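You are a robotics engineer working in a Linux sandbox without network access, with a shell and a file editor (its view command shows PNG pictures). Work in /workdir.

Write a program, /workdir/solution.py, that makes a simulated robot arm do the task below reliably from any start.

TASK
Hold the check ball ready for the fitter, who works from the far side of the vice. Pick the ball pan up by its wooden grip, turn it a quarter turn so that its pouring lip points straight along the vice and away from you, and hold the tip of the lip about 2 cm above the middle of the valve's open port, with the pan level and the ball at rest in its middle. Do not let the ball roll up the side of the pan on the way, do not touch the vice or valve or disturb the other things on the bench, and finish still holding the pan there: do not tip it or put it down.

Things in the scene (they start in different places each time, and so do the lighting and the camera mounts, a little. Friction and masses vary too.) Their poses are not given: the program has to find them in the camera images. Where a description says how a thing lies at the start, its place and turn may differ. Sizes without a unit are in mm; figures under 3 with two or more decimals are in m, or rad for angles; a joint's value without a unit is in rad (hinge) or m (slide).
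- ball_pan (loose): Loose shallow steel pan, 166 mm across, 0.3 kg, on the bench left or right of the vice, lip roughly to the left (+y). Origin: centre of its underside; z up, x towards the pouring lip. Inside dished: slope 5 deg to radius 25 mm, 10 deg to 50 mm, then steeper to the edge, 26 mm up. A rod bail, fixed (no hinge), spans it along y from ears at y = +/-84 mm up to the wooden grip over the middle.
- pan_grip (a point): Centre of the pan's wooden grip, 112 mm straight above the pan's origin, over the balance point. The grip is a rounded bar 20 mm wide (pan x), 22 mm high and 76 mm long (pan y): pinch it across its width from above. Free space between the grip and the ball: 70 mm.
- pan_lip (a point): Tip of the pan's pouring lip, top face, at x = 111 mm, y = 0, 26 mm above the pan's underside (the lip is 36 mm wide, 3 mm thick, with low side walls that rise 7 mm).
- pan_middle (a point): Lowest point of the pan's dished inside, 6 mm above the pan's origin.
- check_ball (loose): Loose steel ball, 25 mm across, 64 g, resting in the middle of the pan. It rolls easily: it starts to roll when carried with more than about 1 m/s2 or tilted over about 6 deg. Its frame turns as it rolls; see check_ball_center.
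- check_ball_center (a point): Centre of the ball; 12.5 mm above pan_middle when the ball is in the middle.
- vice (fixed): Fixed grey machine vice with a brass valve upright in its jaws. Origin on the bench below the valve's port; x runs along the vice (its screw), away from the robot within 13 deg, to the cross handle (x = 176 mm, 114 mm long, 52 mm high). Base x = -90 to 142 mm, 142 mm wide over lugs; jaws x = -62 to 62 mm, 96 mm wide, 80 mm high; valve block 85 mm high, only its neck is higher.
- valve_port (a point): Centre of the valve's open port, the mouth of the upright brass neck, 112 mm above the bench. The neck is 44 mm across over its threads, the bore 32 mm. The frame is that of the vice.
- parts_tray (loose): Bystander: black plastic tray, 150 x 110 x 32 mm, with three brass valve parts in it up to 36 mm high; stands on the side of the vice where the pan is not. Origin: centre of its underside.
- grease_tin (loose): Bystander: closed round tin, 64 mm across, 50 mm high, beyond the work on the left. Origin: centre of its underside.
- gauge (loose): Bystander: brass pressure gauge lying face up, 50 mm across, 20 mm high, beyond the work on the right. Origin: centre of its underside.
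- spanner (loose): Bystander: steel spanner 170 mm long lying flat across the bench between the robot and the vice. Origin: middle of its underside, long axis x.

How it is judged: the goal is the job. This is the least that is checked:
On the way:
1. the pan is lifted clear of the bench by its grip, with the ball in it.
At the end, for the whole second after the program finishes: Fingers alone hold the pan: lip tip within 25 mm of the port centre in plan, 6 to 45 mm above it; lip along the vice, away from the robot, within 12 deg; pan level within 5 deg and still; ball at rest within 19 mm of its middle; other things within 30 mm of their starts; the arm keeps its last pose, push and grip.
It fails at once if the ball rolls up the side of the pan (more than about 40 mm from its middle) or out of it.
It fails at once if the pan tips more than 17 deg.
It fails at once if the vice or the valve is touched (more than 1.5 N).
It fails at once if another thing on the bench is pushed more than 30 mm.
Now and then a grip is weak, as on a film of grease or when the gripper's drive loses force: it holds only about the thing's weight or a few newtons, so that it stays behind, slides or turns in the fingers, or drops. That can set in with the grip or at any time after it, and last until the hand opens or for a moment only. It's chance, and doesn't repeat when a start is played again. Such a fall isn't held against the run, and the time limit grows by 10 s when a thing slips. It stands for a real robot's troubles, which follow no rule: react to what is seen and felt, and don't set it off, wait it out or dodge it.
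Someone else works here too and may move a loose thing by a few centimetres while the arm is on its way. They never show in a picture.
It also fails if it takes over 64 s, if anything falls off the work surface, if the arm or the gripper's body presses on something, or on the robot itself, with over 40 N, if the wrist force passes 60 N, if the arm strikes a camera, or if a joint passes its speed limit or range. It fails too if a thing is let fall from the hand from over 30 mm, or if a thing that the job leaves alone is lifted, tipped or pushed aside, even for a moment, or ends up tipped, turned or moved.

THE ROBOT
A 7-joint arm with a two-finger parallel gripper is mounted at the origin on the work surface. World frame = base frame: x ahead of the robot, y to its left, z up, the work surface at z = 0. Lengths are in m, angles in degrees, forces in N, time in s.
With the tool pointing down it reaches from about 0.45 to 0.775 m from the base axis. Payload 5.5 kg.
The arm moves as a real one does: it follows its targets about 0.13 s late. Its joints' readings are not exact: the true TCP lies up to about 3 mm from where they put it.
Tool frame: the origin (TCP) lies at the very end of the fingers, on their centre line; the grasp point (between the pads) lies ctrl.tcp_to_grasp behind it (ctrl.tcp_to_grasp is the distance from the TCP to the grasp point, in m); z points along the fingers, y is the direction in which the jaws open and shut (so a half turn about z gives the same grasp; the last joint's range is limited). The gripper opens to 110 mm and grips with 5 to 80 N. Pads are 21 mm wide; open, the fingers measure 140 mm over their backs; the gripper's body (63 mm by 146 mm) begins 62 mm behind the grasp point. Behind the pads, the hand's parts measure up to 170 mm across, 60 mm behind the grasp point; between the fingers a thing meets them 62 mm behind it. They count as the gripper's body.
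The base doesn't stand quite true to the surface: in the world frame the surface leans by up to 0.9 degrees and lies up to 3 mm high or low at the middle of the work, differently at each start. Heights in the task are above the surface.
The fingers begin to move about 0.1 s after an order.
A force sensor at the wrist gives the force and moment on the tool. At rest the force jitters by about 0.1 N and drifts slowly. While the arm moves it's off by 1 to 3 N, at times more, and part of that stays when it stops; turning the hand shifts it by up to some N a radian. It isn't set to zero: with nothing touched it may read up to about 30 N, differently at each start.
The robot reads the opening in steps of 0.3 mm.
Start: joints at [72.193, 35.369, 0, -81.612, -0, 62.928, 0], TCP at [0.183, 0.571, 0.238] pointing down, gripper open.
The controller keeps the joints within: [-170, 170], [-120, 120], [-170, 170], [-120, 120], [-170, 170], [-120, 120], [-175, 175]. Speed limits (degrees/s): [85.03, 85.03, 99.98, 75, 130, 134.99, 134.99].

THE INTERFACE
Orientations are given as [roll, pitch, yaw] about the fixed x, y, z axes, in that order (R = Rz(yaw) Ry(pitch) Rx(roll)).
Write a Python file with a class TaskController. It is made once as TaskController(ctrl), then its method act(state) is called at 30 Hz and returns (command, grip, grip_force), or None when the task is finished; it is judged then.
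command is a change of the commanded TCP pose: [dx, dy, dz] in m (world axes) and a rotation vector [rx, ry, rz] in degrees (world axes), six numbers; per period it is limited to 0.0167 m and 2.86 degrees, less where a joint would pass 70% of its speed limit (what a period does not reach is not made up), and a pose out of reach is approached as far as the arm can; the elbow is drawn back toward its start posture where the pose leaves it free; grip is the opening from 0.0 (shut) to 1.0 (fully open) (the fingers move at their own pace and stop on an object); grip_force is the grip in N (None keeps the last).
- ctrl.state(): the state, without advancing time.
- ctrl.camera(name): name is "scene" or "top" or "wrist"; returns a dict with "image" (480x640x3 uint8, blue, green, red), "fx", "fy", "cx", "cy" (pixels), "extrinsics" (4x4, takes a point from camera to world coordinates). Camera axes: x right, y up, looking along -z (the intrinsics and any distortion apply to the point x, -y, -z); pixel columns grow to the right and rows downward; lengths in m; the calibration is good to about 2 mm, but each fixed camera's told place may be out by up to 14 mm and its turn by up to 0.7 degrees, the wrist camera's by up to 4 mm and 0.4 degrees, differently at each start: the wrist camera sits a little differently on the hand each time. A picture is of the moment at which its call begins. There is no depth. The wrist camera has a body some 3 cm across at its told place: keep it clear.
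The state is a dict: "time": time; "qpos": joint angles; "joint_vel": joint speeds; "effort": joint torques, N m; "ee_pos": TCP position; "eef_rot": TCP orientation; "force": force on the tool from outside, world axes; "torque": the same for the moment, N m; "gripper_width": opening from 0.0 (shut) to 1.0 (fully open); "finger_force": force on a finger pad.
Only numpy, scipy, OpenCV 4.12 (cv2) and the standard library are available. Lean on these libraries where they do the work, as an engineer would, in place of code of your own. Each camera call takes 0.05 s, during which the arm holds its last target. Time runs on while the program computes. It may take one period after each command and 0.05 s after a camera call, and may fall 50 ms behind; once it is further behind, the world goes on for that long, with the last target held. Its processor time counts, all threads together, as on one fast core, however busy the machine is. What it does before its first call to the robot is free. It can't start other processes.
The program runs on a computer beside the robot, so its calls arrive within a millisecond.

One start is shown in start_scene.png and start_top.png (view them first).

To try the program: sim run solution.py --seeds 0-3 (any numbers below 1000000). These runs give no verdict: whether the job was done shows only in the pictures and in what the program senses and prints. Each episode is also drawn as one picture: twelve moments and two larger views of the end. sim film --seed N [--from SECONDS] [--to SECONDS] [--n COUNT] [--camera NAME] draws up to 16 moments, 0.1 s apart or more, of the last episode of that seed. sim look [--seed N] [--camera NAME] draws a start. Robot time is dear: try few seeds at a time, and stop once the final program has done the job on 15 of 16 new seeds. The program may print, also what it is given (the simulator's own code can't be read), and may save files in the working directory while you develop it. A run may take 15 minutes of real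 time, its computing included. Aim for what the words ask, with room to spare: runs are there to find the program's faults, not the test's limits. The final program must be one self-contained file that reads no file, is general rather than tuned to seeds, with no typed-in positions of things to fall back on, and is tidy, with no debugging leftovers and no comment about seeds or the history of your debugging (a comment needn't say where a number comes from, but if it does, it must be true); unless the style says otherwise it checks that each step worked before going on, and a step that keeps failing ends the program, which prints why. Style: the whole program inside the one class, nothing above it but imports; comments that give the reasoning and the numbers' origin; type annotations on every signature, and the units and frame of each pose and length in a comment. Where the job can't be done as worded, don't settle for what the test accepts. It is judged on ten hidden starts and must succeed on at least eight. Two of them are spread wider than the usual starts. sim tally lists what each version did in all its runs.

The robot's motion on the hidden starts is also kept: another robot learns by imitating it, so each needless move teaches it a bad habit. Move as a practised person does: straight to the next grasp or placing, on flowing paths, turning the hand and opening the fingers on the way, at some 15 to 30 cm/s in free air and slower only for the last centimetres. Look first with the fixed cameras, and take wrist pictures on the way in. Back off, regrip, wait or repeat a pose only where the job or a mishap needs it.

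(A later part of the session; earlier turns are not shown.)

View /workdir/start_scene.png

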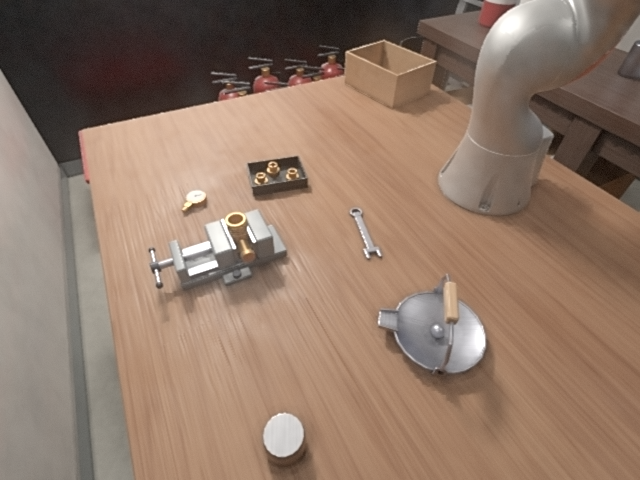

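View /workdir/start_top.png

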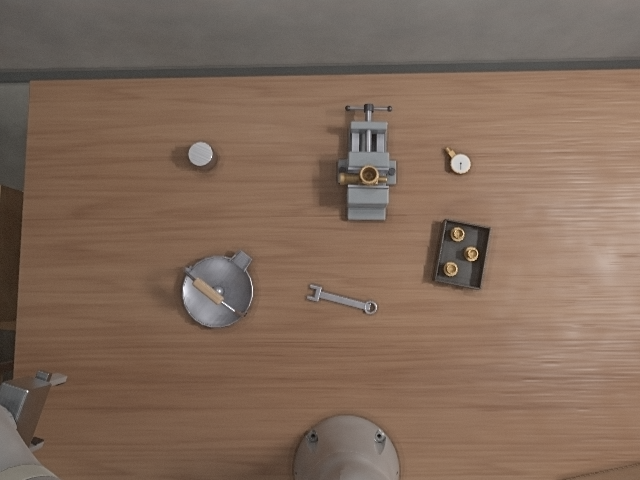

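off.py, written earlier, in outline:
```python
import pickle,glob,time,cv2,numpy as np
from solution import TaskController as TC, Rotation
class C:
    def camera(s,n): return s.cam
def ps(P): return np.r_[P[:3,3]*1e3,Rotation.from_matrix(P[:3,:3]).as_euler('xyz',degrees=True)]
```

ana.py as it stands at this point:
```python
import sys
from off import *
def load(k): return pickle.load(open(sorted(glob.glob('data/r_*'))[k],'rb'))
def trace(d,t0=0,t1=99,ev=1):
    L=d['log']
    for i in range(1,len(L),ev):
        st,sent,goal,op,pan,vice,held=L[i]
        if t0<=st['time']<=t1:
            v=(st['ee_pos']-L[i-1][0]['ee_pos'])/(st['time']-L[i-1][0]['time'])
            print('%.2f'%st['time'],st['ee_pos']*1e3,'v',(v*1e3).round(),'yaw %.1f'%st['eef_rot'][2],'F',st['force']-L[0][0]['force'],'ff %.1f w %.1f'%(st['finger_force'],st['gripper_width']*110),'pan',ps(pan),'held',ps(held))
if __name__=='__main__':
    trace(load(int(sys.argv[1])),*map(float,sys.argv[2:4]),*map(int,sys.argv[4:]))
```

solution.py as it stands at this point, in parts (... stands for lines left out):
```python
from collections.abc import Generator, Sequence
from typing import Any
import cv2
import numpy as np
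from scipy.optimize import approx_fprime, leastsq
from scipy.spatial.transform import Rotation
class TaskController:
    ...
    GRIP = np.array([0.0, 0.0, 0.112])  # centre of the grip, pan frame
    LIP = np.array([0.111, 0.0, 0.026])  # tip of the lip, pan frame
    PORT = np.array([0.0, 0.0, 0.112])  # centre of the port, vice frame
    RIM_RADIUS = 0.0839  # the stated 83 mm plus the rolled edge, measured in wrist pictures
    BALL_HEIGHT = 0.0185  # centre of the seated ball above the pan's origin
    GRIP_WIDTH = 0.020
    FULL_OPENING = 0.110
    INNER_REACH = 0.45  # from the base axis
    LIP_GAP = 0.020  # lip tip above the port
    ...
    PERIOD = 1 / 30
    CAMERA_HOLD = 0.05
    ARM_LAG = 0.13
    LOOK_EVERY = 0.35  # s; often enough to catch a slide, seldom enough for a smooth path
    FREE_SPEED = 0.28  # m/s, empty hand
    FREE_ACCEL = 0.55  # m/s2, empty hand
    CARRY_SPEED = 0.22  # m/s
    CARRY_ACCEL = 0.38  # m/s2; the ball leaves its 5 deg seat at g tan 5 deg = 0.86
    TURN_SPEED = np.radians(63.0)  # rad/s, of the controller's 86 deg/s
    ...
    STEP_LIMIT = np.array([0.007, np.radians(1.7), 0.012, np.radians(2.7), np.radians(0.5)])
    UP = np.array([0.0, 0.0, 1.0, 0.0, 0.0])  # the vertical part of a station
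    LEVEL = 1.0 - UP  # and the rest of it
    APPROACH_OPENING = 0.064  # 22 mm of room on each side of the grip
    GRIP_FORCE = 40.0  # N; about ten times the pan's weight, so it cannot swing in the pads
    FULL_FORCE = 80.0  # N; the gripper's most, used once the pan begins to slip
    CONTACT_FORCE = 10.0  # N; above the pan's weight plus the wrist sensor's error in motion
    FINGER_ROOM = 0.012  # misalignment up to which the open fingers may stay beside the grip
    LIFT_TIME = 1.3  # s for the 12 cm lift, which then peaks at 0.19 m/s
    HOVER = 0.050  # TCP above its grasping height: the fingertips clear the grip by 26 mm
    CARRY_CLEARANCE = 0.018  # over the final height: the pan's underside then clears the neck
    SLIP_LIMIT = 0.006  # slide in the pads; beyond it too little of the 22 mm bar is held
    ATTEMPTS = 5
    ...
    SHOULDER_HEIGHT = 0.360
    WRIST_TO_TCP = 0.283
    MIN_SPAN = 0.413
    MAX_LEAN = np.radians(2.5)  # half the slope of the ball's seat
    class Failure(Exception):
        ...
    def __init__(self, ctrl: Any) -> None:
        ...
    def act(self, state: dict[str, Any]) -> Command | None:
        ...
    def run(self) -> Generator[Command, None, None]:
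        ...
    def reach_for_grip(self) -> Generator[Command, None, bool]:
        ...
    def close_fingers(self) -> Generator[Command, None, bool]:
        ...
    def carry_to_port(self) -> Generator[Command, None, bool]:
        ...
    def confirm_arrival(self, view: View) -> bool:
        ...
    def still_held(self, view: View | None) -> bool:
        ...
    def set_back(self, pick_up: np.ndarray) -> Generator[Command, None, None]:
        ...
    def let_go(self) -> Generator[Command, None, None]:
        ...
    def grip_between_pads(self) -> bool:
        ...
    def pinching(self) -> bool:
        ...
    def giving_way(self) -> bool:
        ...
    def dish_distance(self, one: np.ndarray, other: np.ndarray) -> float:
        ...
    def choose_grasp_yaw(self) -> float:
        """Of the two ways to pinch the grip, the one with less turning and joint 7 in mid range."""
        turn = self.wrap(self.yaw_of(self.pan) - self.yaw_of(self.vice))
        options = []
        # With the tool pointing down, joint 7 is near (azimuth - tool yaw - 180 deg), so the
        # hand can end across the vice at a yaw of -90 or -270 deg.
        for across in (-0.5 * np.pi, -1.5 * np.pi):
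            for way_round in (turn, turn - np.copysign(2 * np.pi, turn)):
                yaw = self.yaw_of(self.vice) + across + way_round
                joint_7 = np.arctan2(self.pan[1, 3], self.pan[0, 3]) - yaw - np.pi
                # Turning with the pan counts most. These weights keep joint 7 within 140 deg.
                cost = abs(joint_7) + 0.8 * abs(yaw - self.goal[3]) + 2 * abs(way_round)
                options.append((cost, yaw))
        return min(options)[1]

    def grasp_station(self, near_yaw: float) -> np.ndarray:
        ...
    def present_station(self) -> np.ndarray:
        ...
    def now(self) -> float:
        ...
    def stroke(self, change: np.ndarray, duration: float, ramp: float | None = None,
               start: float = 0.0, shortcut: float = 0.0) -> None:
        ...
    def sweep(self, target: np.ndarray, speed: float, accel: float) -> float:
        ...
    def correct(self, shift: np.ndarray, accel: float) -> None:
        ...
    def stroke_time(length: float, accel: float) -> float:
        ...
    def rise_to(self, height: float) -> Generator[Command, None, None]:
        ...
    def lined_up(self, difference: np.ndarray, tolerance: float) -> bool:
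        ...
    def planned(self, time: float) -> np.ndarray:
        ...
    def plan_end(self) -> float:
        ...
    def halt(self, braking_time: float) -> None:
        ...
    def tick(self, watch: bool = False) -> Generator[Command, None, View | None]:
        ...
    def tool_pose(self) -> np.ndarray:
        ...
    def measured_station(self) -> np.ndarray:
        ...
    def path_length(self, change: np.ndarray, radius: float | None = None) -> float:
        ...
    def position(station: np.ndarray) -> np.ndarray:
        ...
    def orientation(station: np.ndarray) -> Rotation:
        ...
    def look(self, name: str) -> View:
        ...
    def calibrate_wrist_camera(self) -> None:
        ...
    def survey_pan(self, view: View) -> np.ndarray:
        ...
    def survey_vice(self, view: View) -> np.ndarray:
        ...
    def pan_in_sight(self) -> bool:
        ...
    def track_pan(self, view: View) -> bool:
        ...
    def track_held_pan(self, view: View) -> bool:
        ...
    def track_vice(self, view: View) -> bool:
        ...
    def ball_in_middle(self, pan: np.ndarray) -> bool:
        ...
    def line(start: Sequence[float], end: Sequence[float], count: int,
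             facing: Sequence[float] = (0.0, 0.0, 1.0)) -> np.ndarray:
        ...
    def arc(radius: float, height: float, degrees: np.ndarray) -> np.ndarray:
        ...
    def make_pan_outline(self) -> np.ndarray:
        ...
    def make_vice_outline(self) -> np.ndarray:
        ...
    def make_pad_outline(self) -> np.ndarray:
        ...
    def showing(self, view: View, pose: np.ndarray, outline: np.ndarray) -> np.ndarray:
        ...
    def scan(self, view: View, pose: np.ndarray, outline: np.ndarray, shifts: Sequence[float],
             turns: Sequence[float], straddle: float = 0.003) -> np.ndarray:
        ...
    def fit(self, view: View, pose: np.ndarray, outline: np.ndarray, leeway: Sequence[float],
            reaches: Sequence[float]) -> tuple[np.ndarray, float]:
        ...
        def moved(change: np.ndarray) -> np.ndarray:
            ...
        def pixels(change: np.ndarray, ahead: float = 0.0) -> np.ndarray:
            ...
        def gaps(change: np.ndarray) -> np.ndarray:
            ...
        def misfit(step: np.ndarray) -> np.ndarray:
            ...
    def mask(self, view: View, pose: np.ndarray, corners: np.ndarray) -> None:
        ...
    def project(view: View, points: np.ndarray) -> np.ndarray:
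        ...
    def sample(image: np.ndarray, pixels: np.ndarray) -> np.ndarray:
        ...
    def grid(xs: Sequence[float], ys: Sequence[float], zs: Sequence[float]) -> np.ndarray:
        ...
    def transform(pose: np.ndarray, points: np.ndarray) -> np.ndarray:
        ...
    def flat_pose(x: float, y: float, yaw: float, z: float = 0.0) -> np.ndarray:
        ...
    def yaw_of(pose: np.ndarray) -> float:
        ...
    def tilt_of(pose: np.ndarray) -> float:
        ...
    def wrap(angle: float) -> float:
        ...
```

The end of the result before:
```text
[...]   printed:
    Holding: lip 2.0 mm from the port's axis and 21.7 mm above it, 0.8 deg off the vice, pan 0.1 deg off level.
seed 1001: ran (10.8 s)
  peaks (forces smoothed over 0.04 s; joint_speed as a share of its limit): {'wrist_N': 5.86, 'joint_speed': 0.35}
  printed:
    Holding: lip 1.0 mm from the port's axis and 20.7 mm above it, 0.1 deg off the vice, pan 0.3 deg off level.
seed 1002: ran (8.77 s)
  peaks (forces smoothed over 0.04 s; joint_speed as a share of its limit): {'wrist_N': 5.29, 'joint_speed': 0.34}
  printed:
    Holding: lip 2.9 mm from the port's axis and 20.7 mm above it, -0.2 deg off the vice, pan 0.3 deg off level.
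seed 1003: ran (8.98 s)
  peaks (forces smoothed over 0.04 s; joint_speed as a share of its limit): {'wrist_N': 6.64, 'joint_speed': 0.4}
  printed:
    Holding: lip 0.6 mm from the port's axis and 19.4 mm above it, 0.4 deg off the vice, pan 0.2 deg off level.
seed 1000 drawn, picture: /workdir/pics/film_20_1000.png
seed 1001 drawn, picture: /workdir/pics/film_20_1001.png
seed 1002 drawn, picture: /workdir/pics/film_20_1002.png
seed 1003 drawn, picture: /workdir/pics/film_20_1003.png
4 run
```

```bash
cd /workdir; sim run solution.py --seeds 1004-1009; python3 - <<'E'
from off import *
T=TC(C()); T.goal=np.array([.6,1.26,.24,np.radians(-107.8),0]); m=0
for az in range(-52,53,4):
  for vy in (-15,0,15):
    for th in range(-180,180,2):
        a=np.radians(az); T.pan=T.flat_pose(.5*np.cos(a),.5*np.sin(a),np.radians(th)); T.vice=T.flat_pose(.6,0,np.radians(vy))
        m=max(m,abs(np.degrees(a-T.choose_grasp_yaw()-np.pi)))
print(m)
E
cat > ends.py <<'E'
import sys,glob,cv2,numpy as np
o=[]
for s in range(int(sys.argv[1]),int(sys.argv[2])+1):
    im=cv2.imread(sorted(glob.glob(f'pics/film_*_{s}.png'))[-1])
    t=np.hstack([cv2.resize(im[450:675,900:1200],(400,300),interpolation=cv2.INTER_CUBIC),cv2.resize(im[675:,:600],(400,300),interpolation=cv2.INTER_AREA)]); cv2.putText(t,str(s),(5,290),0,.7,(255,255,255),2); o.append(t)
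while len(o)%2: o.append(o[0]*0)
cv2.imwrite('m.png',np.vstack([np.hstack(o[i:i+2]) for i in range(0,len(o),2)]))
E
python3 ends.py 1000 1009
```

View /workdir/m.png

```text
seed 1004: ran (8.4 s)
  peaks (forces smoothed over 0.04 s; joint_speed as a share of its limit): {'wrist_N': 5.49, 'joint_speed': 0.5}
  printed:
    Holding: lip 1.9 mm from the port's axis and 20.4 mm above it, -0.8 deg off the vice, pan 0.1 deg off level.
seed 1005: ran (8.8 s)
  peaks (forces smoothed over 0.04 s; joint_speed as a share of its limit): {'wrist_N': 6.7, 'joint_speed': 0.43}
  printed:
    Holding: lip 0.8 mm from the port's axis and 21.0 mm above it, -0.3 deg off the vice, pan 0.7 deg off level.
    The vice is too near the base for a level pan, so the pan leans a little.
seed 1006: ran (10.48 s)
  peaks (forces smoothed over 0.04 s; joint_speed as a share of its limit): {'wrist_N': 5.37, 'joint_speed': 0.37}
  printed:
    Holding: lip 0.6 mm from the port's axis and 21.3 mm above it, -0.4 deg off the vice, pan 0.4 deg off level.
seed 1007: ran (9.45 s)
  peaks (forces smoothed over 0.04 s; joint_speed as a share of its limit): {'wrist_N': 5.33, 'joint_speed': 0.46}
  printed:
    Holding: lip 1.1 mm from the port's axis and 20.2 mm above it, -0.1 deg off the vice, pan 0.1 deg off level.
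seed 1008: ran (9.38 s)
  peaks (forces smoothed over 0.04 s; joint_speed as a share of its limit): {'wrist_N': 5.39, 'joint_speed': 0.52}
  printed:
    Holding: lip 1.0 mm from the port's axis and 18.4 mm above it, -0.3 deg off the vice, pan 0.2 deg off level.
seed 1009: ran (11.0 s)
  peaks (forces smoothed over 0.04 s; joint_speed as a share of its limit): {'wrist_N': 5.87, 'joint_speed': 0.51}
  printed:
    The grip gives way as it takes the pan's weight.
    Holding: lip 1.7 mm from the port's axis and 20.9 mm above it, -0.7 deg off the vice, pan 0.5 deg off level.
seed 1004 drawn, picture: /workdir/pics/film_26_1004.png
seed 1005 drawn, picture: /workdir/pics/film_26_1005.png
seed 1006 drawn, picture: /workdir/pics/film_26_1006.png
seed 1007 drawn, picture: /workdir/pics/film_26_1007.png
seed 1008 drawn, picture: /workdir/pics/film_26_1008.png
seed 1009 drawn, picture: /workdir/pics/film_26_1009.png
6 run
149.99999999999994
```

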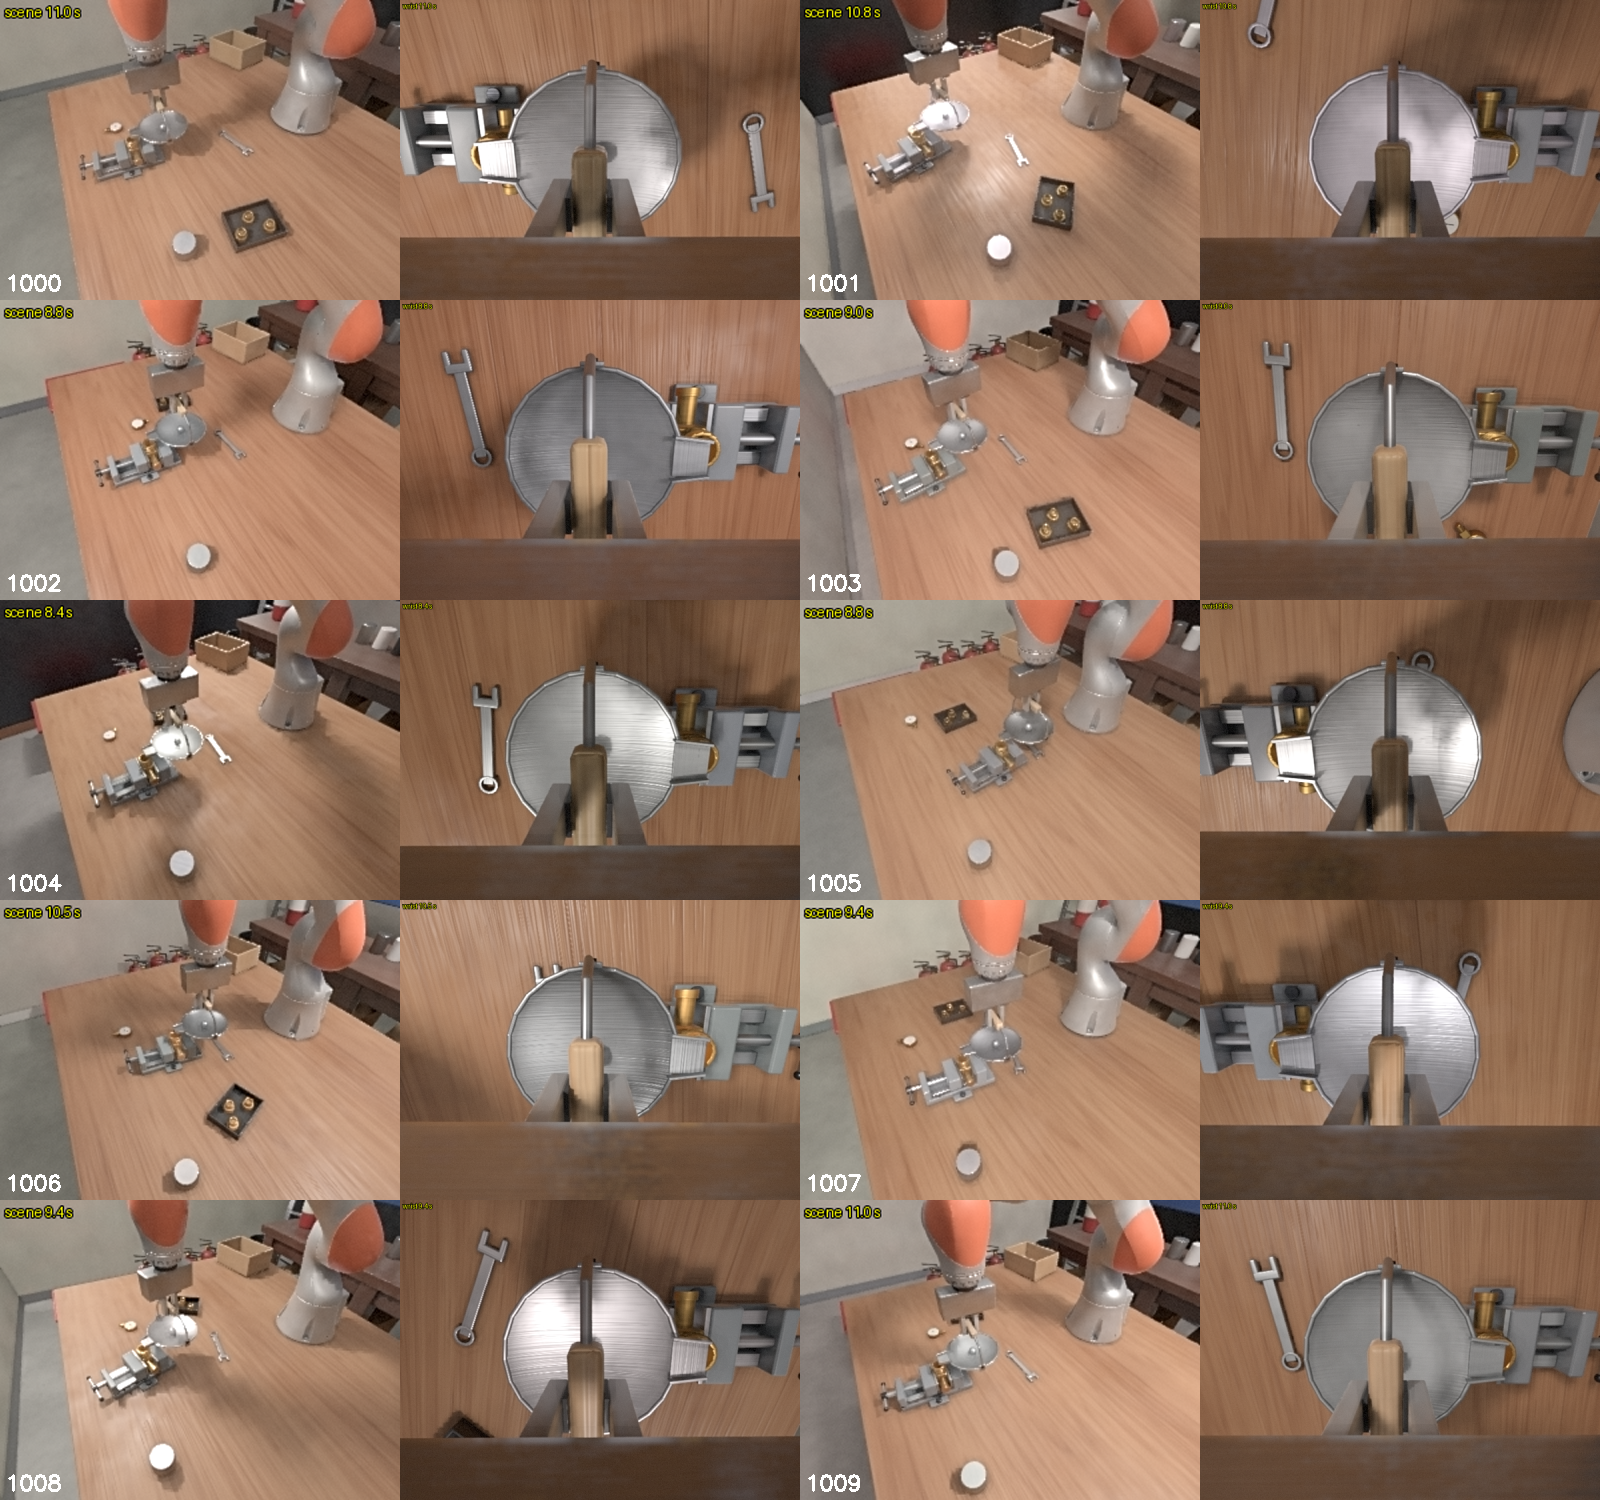

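```bash
cd /workdir; sed -i 's/keep joint 7 within 140 deg/keep joint 7 within 150 deg/' solution.py
(cat solution.py devtail.py; cat <<'E'
_Dev=TaskController
class TaskController(_Dev):
    def track_pan(s,v):
        ok=super().track_pan(v)
        if ok and s.state['ee_pos'][2]>.15 and not getattr(s,'done',0): s.pan=s.pan@s.flat_pose(.012,.025,0)
        else: s.done=s.state['ee_pos'][2]<=.15 or getattr(s,'done',0)
        return ok
E
) > devinj.py; sim run devinj.py --seeds 15; python3 ana.py -1 2.4 5 3 | cut -c1-150; sim run solution.py --seeds 1010-1015; python3 ends.py 1010 1015; sim film --seed 1004 --from 3.4 --to 7.2 --n 16 --camera wrist
```

View /workdir/m.png

```text
seed 15: ran (9.65 s)
  peaks (forces smoothed over 0.04 s; joint_speed as a share of its limit): {'wrist_N': 5.57, 'joint_speed': 0.38}
  printed:
    The pan is not where the fingers were going; starting again from above.
    Holding: lip 1.2 mm from the port's axis and 21.1 mm above it, -0.8 deg off the vice, pan 0.1 deg off level.
    /workdir/data/r_1799223001.85.pkl t=8.20 mount [ 0.4 -4.3  3. ] cpu max 0.102 vice z -2.9 pan z -2.3
seed 15 drawn, picture: /workdir/pics/film_27_15.png
1 run
2.48 [428.6 269.1 162.3] v [   3.   -3. -146.] yaw -122.8 F [ 0.6 -0.1  0.5] ff 0.0 w 63.9 pan [426.4 270.   -2.9  -0.    0.4 -32.7] held [0. 0. 0. 0.
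2.58 [428.4 269.1 147.3] v [  -4.    2. -152.] yaw -122.8 F [-0.7 -0.   0.6] ff 0.0 w 63.9 pan [426.4 270.   -2.9  -0.    0.4 -32.7] held [0. 0. 0. 0.
2.68 [427.7 269.4 132.3] v [  -7.    2. -147.] yaw -122.7 F [ 0.3  0.3 -0.2] ff 0.0 w 63.9 pan [402.6 255.8  -3.    0.    0.3 -32.8] held [0. 0. 0. 0.
2.83 [427.2 269.5 114. ] v [ -0.   1. -99.] yaw -122.7 F [ 0.1  0.3 -1.6] ff 0.0 w 63.9 pan [402.6 255.8  -3.    0.    0.3 -32.8] held [0. 0. 0. 0. 0.
2.93 [427.  269.4 108.8] v [ -2.  -1. -22.] yaw -122.7 F [-0.1 -0.1 -1.8] ff 0.0 w 63.9 pan [402.6 255.8  -3.    0.    0.3 -32.8] held [0. 0. 0. 0. 0.
3.03 [427.  269.4 111.7] v [ 1.  0. 52.] yaw -122.7 F [ 0.  -0.6 -1.1] ff 0.0 w 63.9 pan [402.6 255.8  -3.    0.    0.3 -32.8] held [0. 0. 0. 0. 0. 0.
3.13 [427.  269.5 120.3] v [  1.   1. 100.] yaw -122.7 F [ 0.1 -0.3 -0.6] ff 0.0 w 63.9 pan [402.6 255.8  -3.    0.    0.3 -32.8] held [0. 0. 0. 0. 0.
3.23 [427.2 269.6 131.2] v [  1.   1. 108.] yaw -122.7 F [-0.3  0.5  0.6] ff 0.0 w 63.9 pan [402.6 255.8  -3.    0.    0.3 -32.8] held [0. 0. 0. 0. 0.
3.38 [427.2 269.6 143.1] v [-1. -0. 67.] yaw -122.7 F [0.1 0.  1.6] ff 0.0 w 63.9 pan [402.7 255.8  -0.5  -0.    0.3 -32.9] held [0. 0. 0. 0. 0. 0.]
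3.48 [425.7 268.7 145.7] v [-25. -15.  15.] yaw -122.7 F [0.8 0.8 0.6] ff 0.0 w 63.9 pan [402.7 255.8  -0.5  -0.    0.3 -32.9] held [0. 0. 0. 0. 0. 0.
3.58 [420.9 265.9 145.8] v [-60. -35.  -7.] yaw -122.8 F [-0.1  0.8  0.6] ff 0.0 w 63.9 pan [402.7 255.8  -0.5  -0.    0.3 -32.9] held [0. 0. 0. 0. 0.
3.68 [413.6 261.6 143. ] v [-75. -44. -40.] yaw -122.8 F [-0.9  0.4  1. ] ff 0.0 w 63.9 pan [402.1 255.4  -2.1  -0.    0.2 -32.8] held [0. 0. 0. 0. 0.
3.83 [405.4 256.9 131.8] v [-31. -18. -91.] yaw -122.9 F [-1.1 -0.4  0.4] ff 0.0 w 63.9 pan [402.1 255.4  -2.1  -0.    0.2 -32.8] held [0. 0. 0. 0. 0.
3.93 [403.7 255.9 121. ] v [ -10.   -6. -109.] yaw -122.9 F [-0.5 -0.6  0.4] ff 0.0 w 63.9 pan [402.1 255.4  -2.1  -0.    0.2 -32.8] held [0. 0. 0. 0.
4.03 [403.3 255.6 111.1] v [ -4.  -2. -92.] yaw -122.9 F [-0.2  0.3 -0.1] ff 0.0 w 63.9 pan [402.8 255.7  -3.2  -0.    0.2 -32.7] held [0. 0. 0. 0. 0.
4.18 [403.1 255.5 101.9] v [  0.  -0. -40.] yaw -122.9 F [-0.2  0.1 -0.7] ff 0.0 w 63.9 pan [402.8 255.7  -3.2  -0.    0.2 -32.7] held [0. 0. 0. 0. 0.
4.28 [403.1 255.5  99.3] v [  0.   0. -20.] yaw -122.9 F [-0.3  0.   0. ] ff 0.0 w 63.9 pan [402.8 255.7  -3.2  -0.    0.2 -32.7] held [0. 0. 0. 0. 0.
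4.38 [403.1 255.5  97.7] v [ -0.  -0. -15.] yaw -122.8 F [-0.1  0.   0.1] ff 0.0 w 63.9 pan [402.8 255.7  -3.2  -0.    0.2 -32.7] held [0. 0. 0. 0. 0.
4.48 [403.1 255.5  96.7] v [-0. -0. -7.] yaw -122.7 F [-0.1 -0.2  0.2] ff 0.0 w 59.0 pan [402.8 255.7  -3.2  -0.    0.2 -32.7] held [0. 0. 0. 0. 0. 0.
4.58 [403.1 255.5  96.4] v [ 0.  0. -2.] yaw -122.7 F [-0.2 -0.2  0. ] ff 0.0 w 48.0 pan [402.8 255.7  -3.2  -0.    0.2 -32.7] held [0. 0. 0. 0. 0. 0.
4.68 [403.1 255.5  96.3] v [-0.  0. -0.] yaw -122.7 F [-0.2 -0.   0.1] ff 0.0 w 36.0 pan [402.8 255.7  -3.2  -0.    0.2 -32.7] held [0. 0. 0. 0. 0. 0.
4.78 [403.1 255.5  96.3] v [-0.  0. -0.] yaw -122.7 F [-0.2 -0.1  0.1] ff 0.0 w 24.2 pan [402.8 255.7  -3.2  -0.    0.2 -32.7] held [0. 0. 0. 0. 0. 0.
4.93 [403.1 255.5  96.3] v [ 0. -0. -0.] yaw -122.7 F [-0.  -0.   0.5] ff 40.0 w 19.9 pan [403.  255.7  -2.3  -0.    0.  -33. ] held [  0.1   0.2  98.
seed 1010: ran (10.25 s)
  peaks (forces smoothed over 0.04 s; joint_speed as a share of its limit): {'wrist_N': 5.16, 'joint_speed': 0.41}
  printed:
    The grip gives way as it takes the pan's weight.
    Holding: lip 0.7 mm from the port's axis and 20.6 mm above it, 0.1 deg off the vice, pan 0.1 deg off level.
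seed 1011: ran (8.42 s)
  peaks (forces smoothed over 0.04 s; joint_speed as a share of its limit): {'wrist_N': 6.15, 'joint_speed': 0.4}
  printed:
    Holding: lip 1.3 mm from the port's axis and 19.4 mm above it, -1.0 deg off the vice, pan 0.1 deg off level.
seed 1012: ran (9.8 s)
  peaks (forces smoothed over 0.04 s; joint_speed as a share of its limit): {'wrist_N': 5.37, 'joint_speed': 0.44}
  printed:
    Holding: lip 1.7 mm from the port's axis and 21.4 mm above it, 0.5 deg off the vice, pan 0.5 deg off level.
seed 1013: ran (11.85 s)
  peaks (forces smoothed over 0.04 s; joint_speed as a share of its limit): {'wrist_N': 6.11, 'joint_speed': 0.5}
  printed:
    The grip gives way as it takes the pan's weight.
    Holding: lip 3.3 mm from the port's axis and 21.1 mm above it, 0.1 deg off the vice, pan 0.1 deg off level.
seed 1014: ran (9.73 s)
  peaks (forces smoothed over 0.04 s; joint_speed as a share of its limit): {'wrist_N': 5.52, 'joint_speed': 0.52}
  printed:
    Holding: lip 0.8 mm from the port's axis and 19.8 mm above it, -0.3 deg off the vice, pan 0.1 deg off level.
seed 1015: ran (11.4 s)
  peaks (forces smoothed over 0.04 s; joint_speed as a share of its limit): {'wrist_N': 6.55, 'joint_speed': 0.37}
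  printed:
    Holding: lip 0.1 mm from the port's axis and 21.0 mm above it, -1.0 deg off the vice, pan 0.4 deg off level.
seed 1010 drawn, picture: /workdir/pics/film_33_1010.png
seed 1011 drawn, picture: /workdir/pics/film_33_1011.png
seed 1012 drawn, picture: /workdir/pics/film_33_1012.png
seed 1013 drawn, picture: /workdir/pics/film_33_1013.png
seed 1014 drawn, picture: /workdir/pics/film_33_1014.png
seed 1015 drawn, picture: /workdir/pics/film_33_1015.png
6 run
picture: /workdir/pics/part_1_1004.png
```

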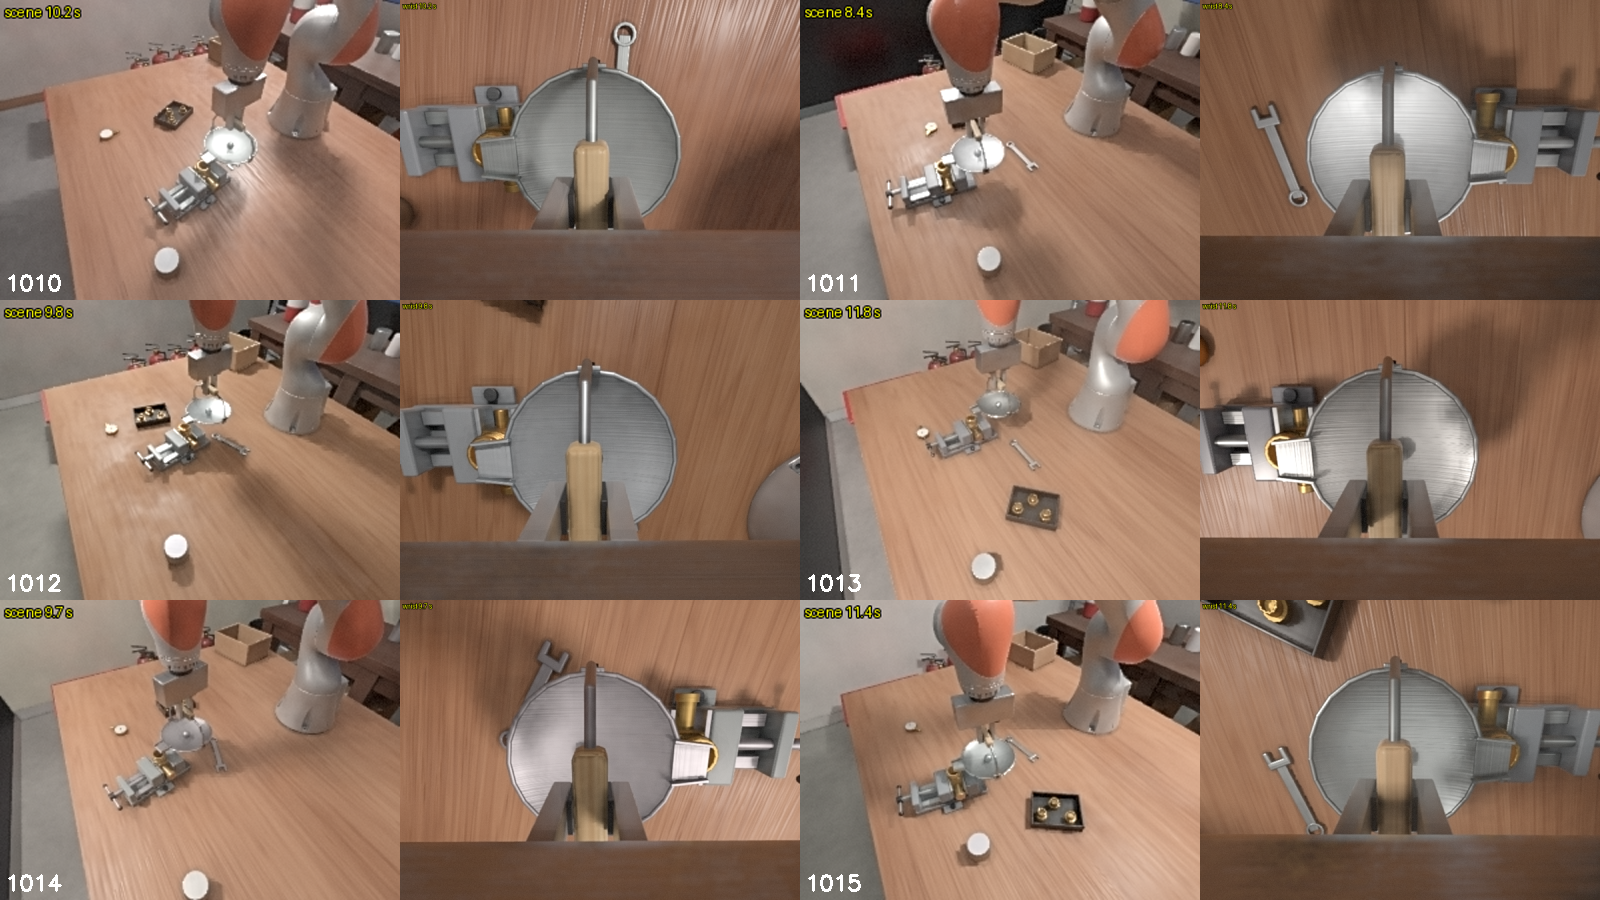

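View /workdir/pics/part_1_1004.png

```bash
cd /workdir; f=$(sim film --seed 1010 --from 2.8 --to 8.8 --n 16 --camera scene | cut -d' ' -f2); cp $f m.png; sim tally | tail -12; grep -n -i "debug\|seed\|todo\|open(" solution.py
```

View /workdir/m.png

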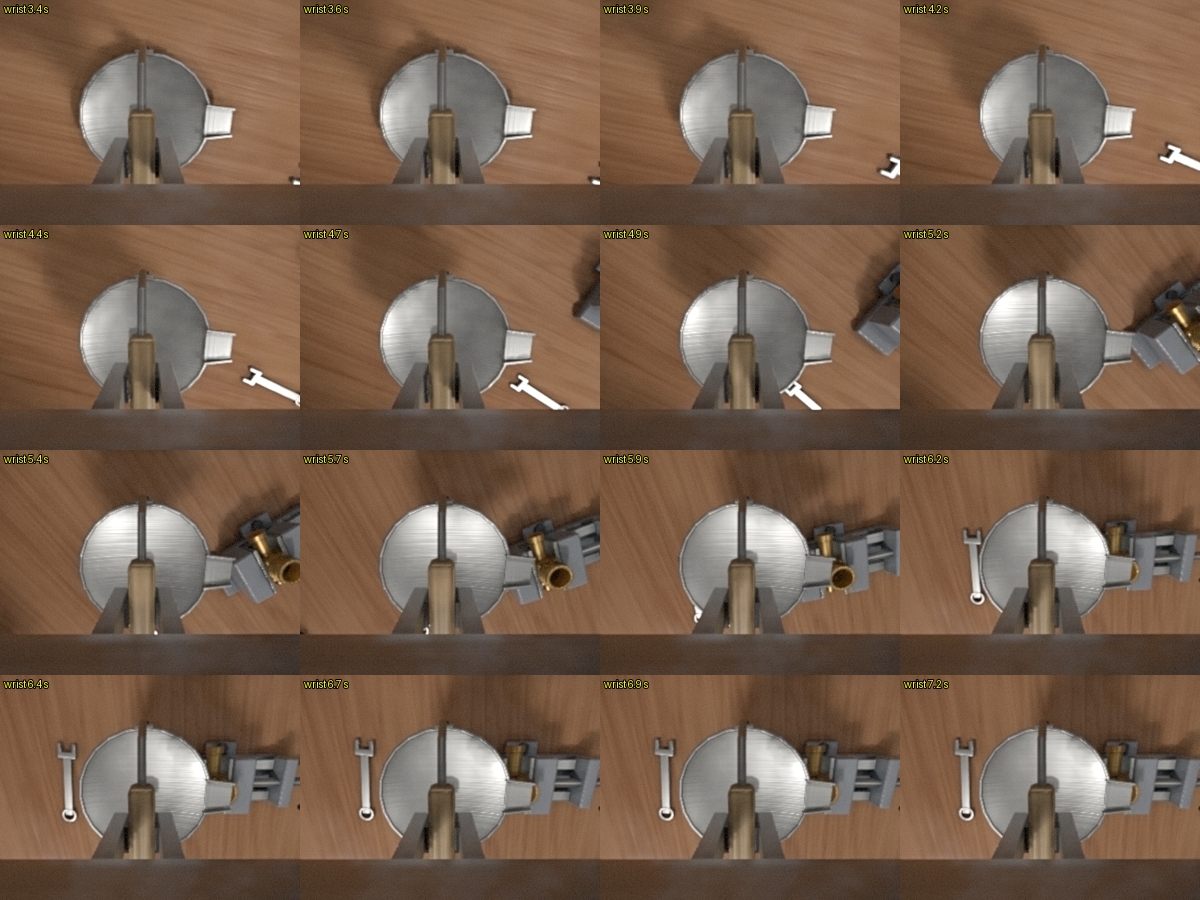

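```text
version 1, dump.py: 2 runs, on seeds 0-1; peak wrist force 0 N, highest fall 0 mm, largest shift of a thing to be left alone 0 mm
version 2, probe.py: 2 runs, on seeds 0,11; peak wrist force 6 N, highest fall 0 mm, largest shift of a thing to be left alone 0 mm
version 3, dev.py: 2 runs, on seeds 0-1; peak wrist force 6 N, highest fall 0 mm, largest shift of a thing to be left alone 0 mm
version 4, dev.py: 2 runs, on seeds 0-1; peak wrist force 6 N, highest fall 0 mm, largest shift of a thing to be left alone 0 mm
version 5, dev.py: 4 runs, on seeds 4-5,11,14; peak wrist force 7 N, highest fall 0 mm, largest shift of a thing to be left alone 0 mm
version 6, devinj.py: 1 runs, on seeds 2; peak wrist force 5 N, highest fall 2 mm, largest shift of a thing to be left alone 0 mm
version 7, devinj.py: 1 runs, on seeds 6; peak wrist force 5 N, highest fall 0 mm, largest shift of a thing to be left alone 0 mm
version 8, devinj.py: 2 runs, on seeds 3,9; peak wrist force 7 N, highest fall 103 mm, largest shift of a thing to be left alone 0 mm
version 9, solution.py: 10 runs, on seeds 1000-1009; peak wrist force 7 N, highest fall 0 mm, largest shift of a thing to be left alone 0 mm
version 10, devinj.py: 1 runs, on seeds 15; peak wrist force 6 N, highest fall 0 mm, largest shift of a thing to be left alone 0 mm
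version 11, solution.py as it stands: 6 runs, on seeds 1010-1015; peak wrist force 6 N, highest fall 0 mm, largest shift of a thing to be left alone 0 mm
```

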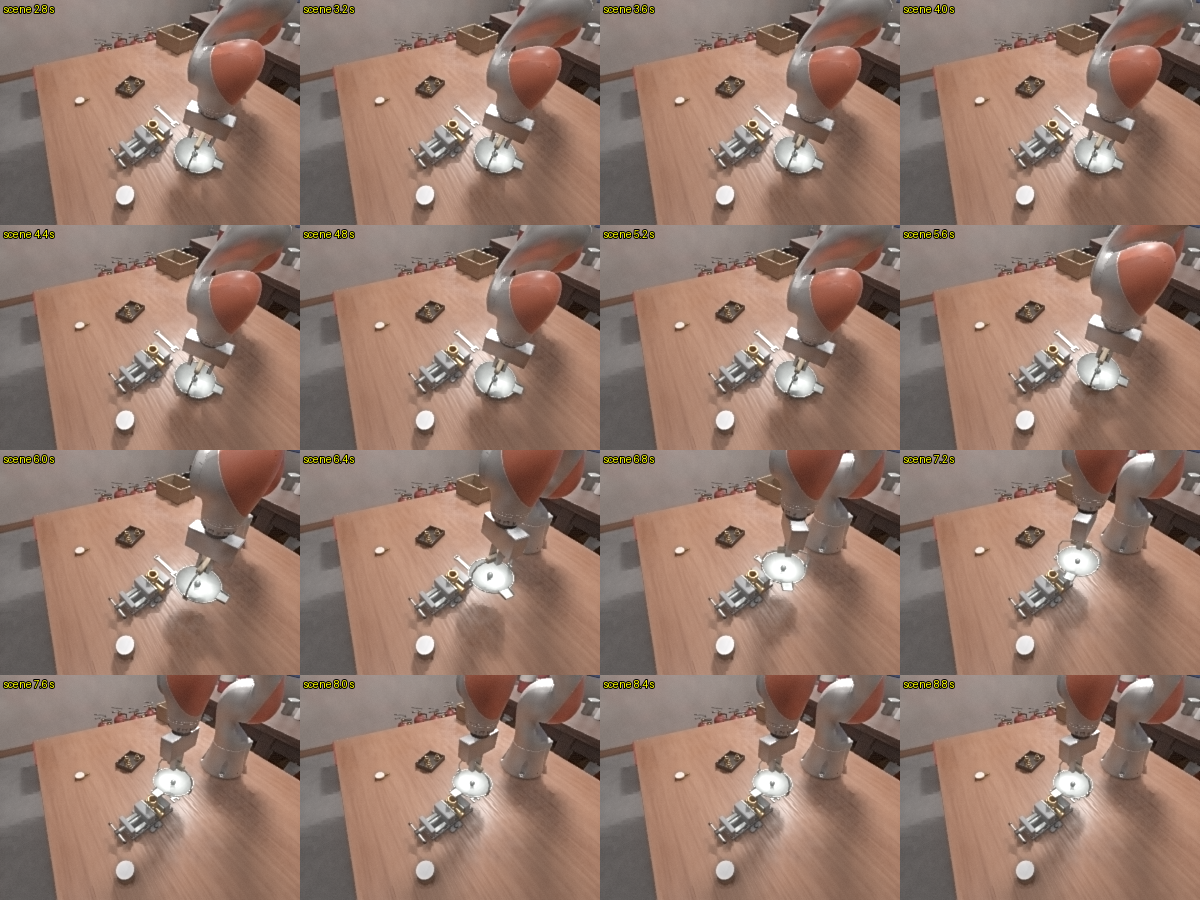

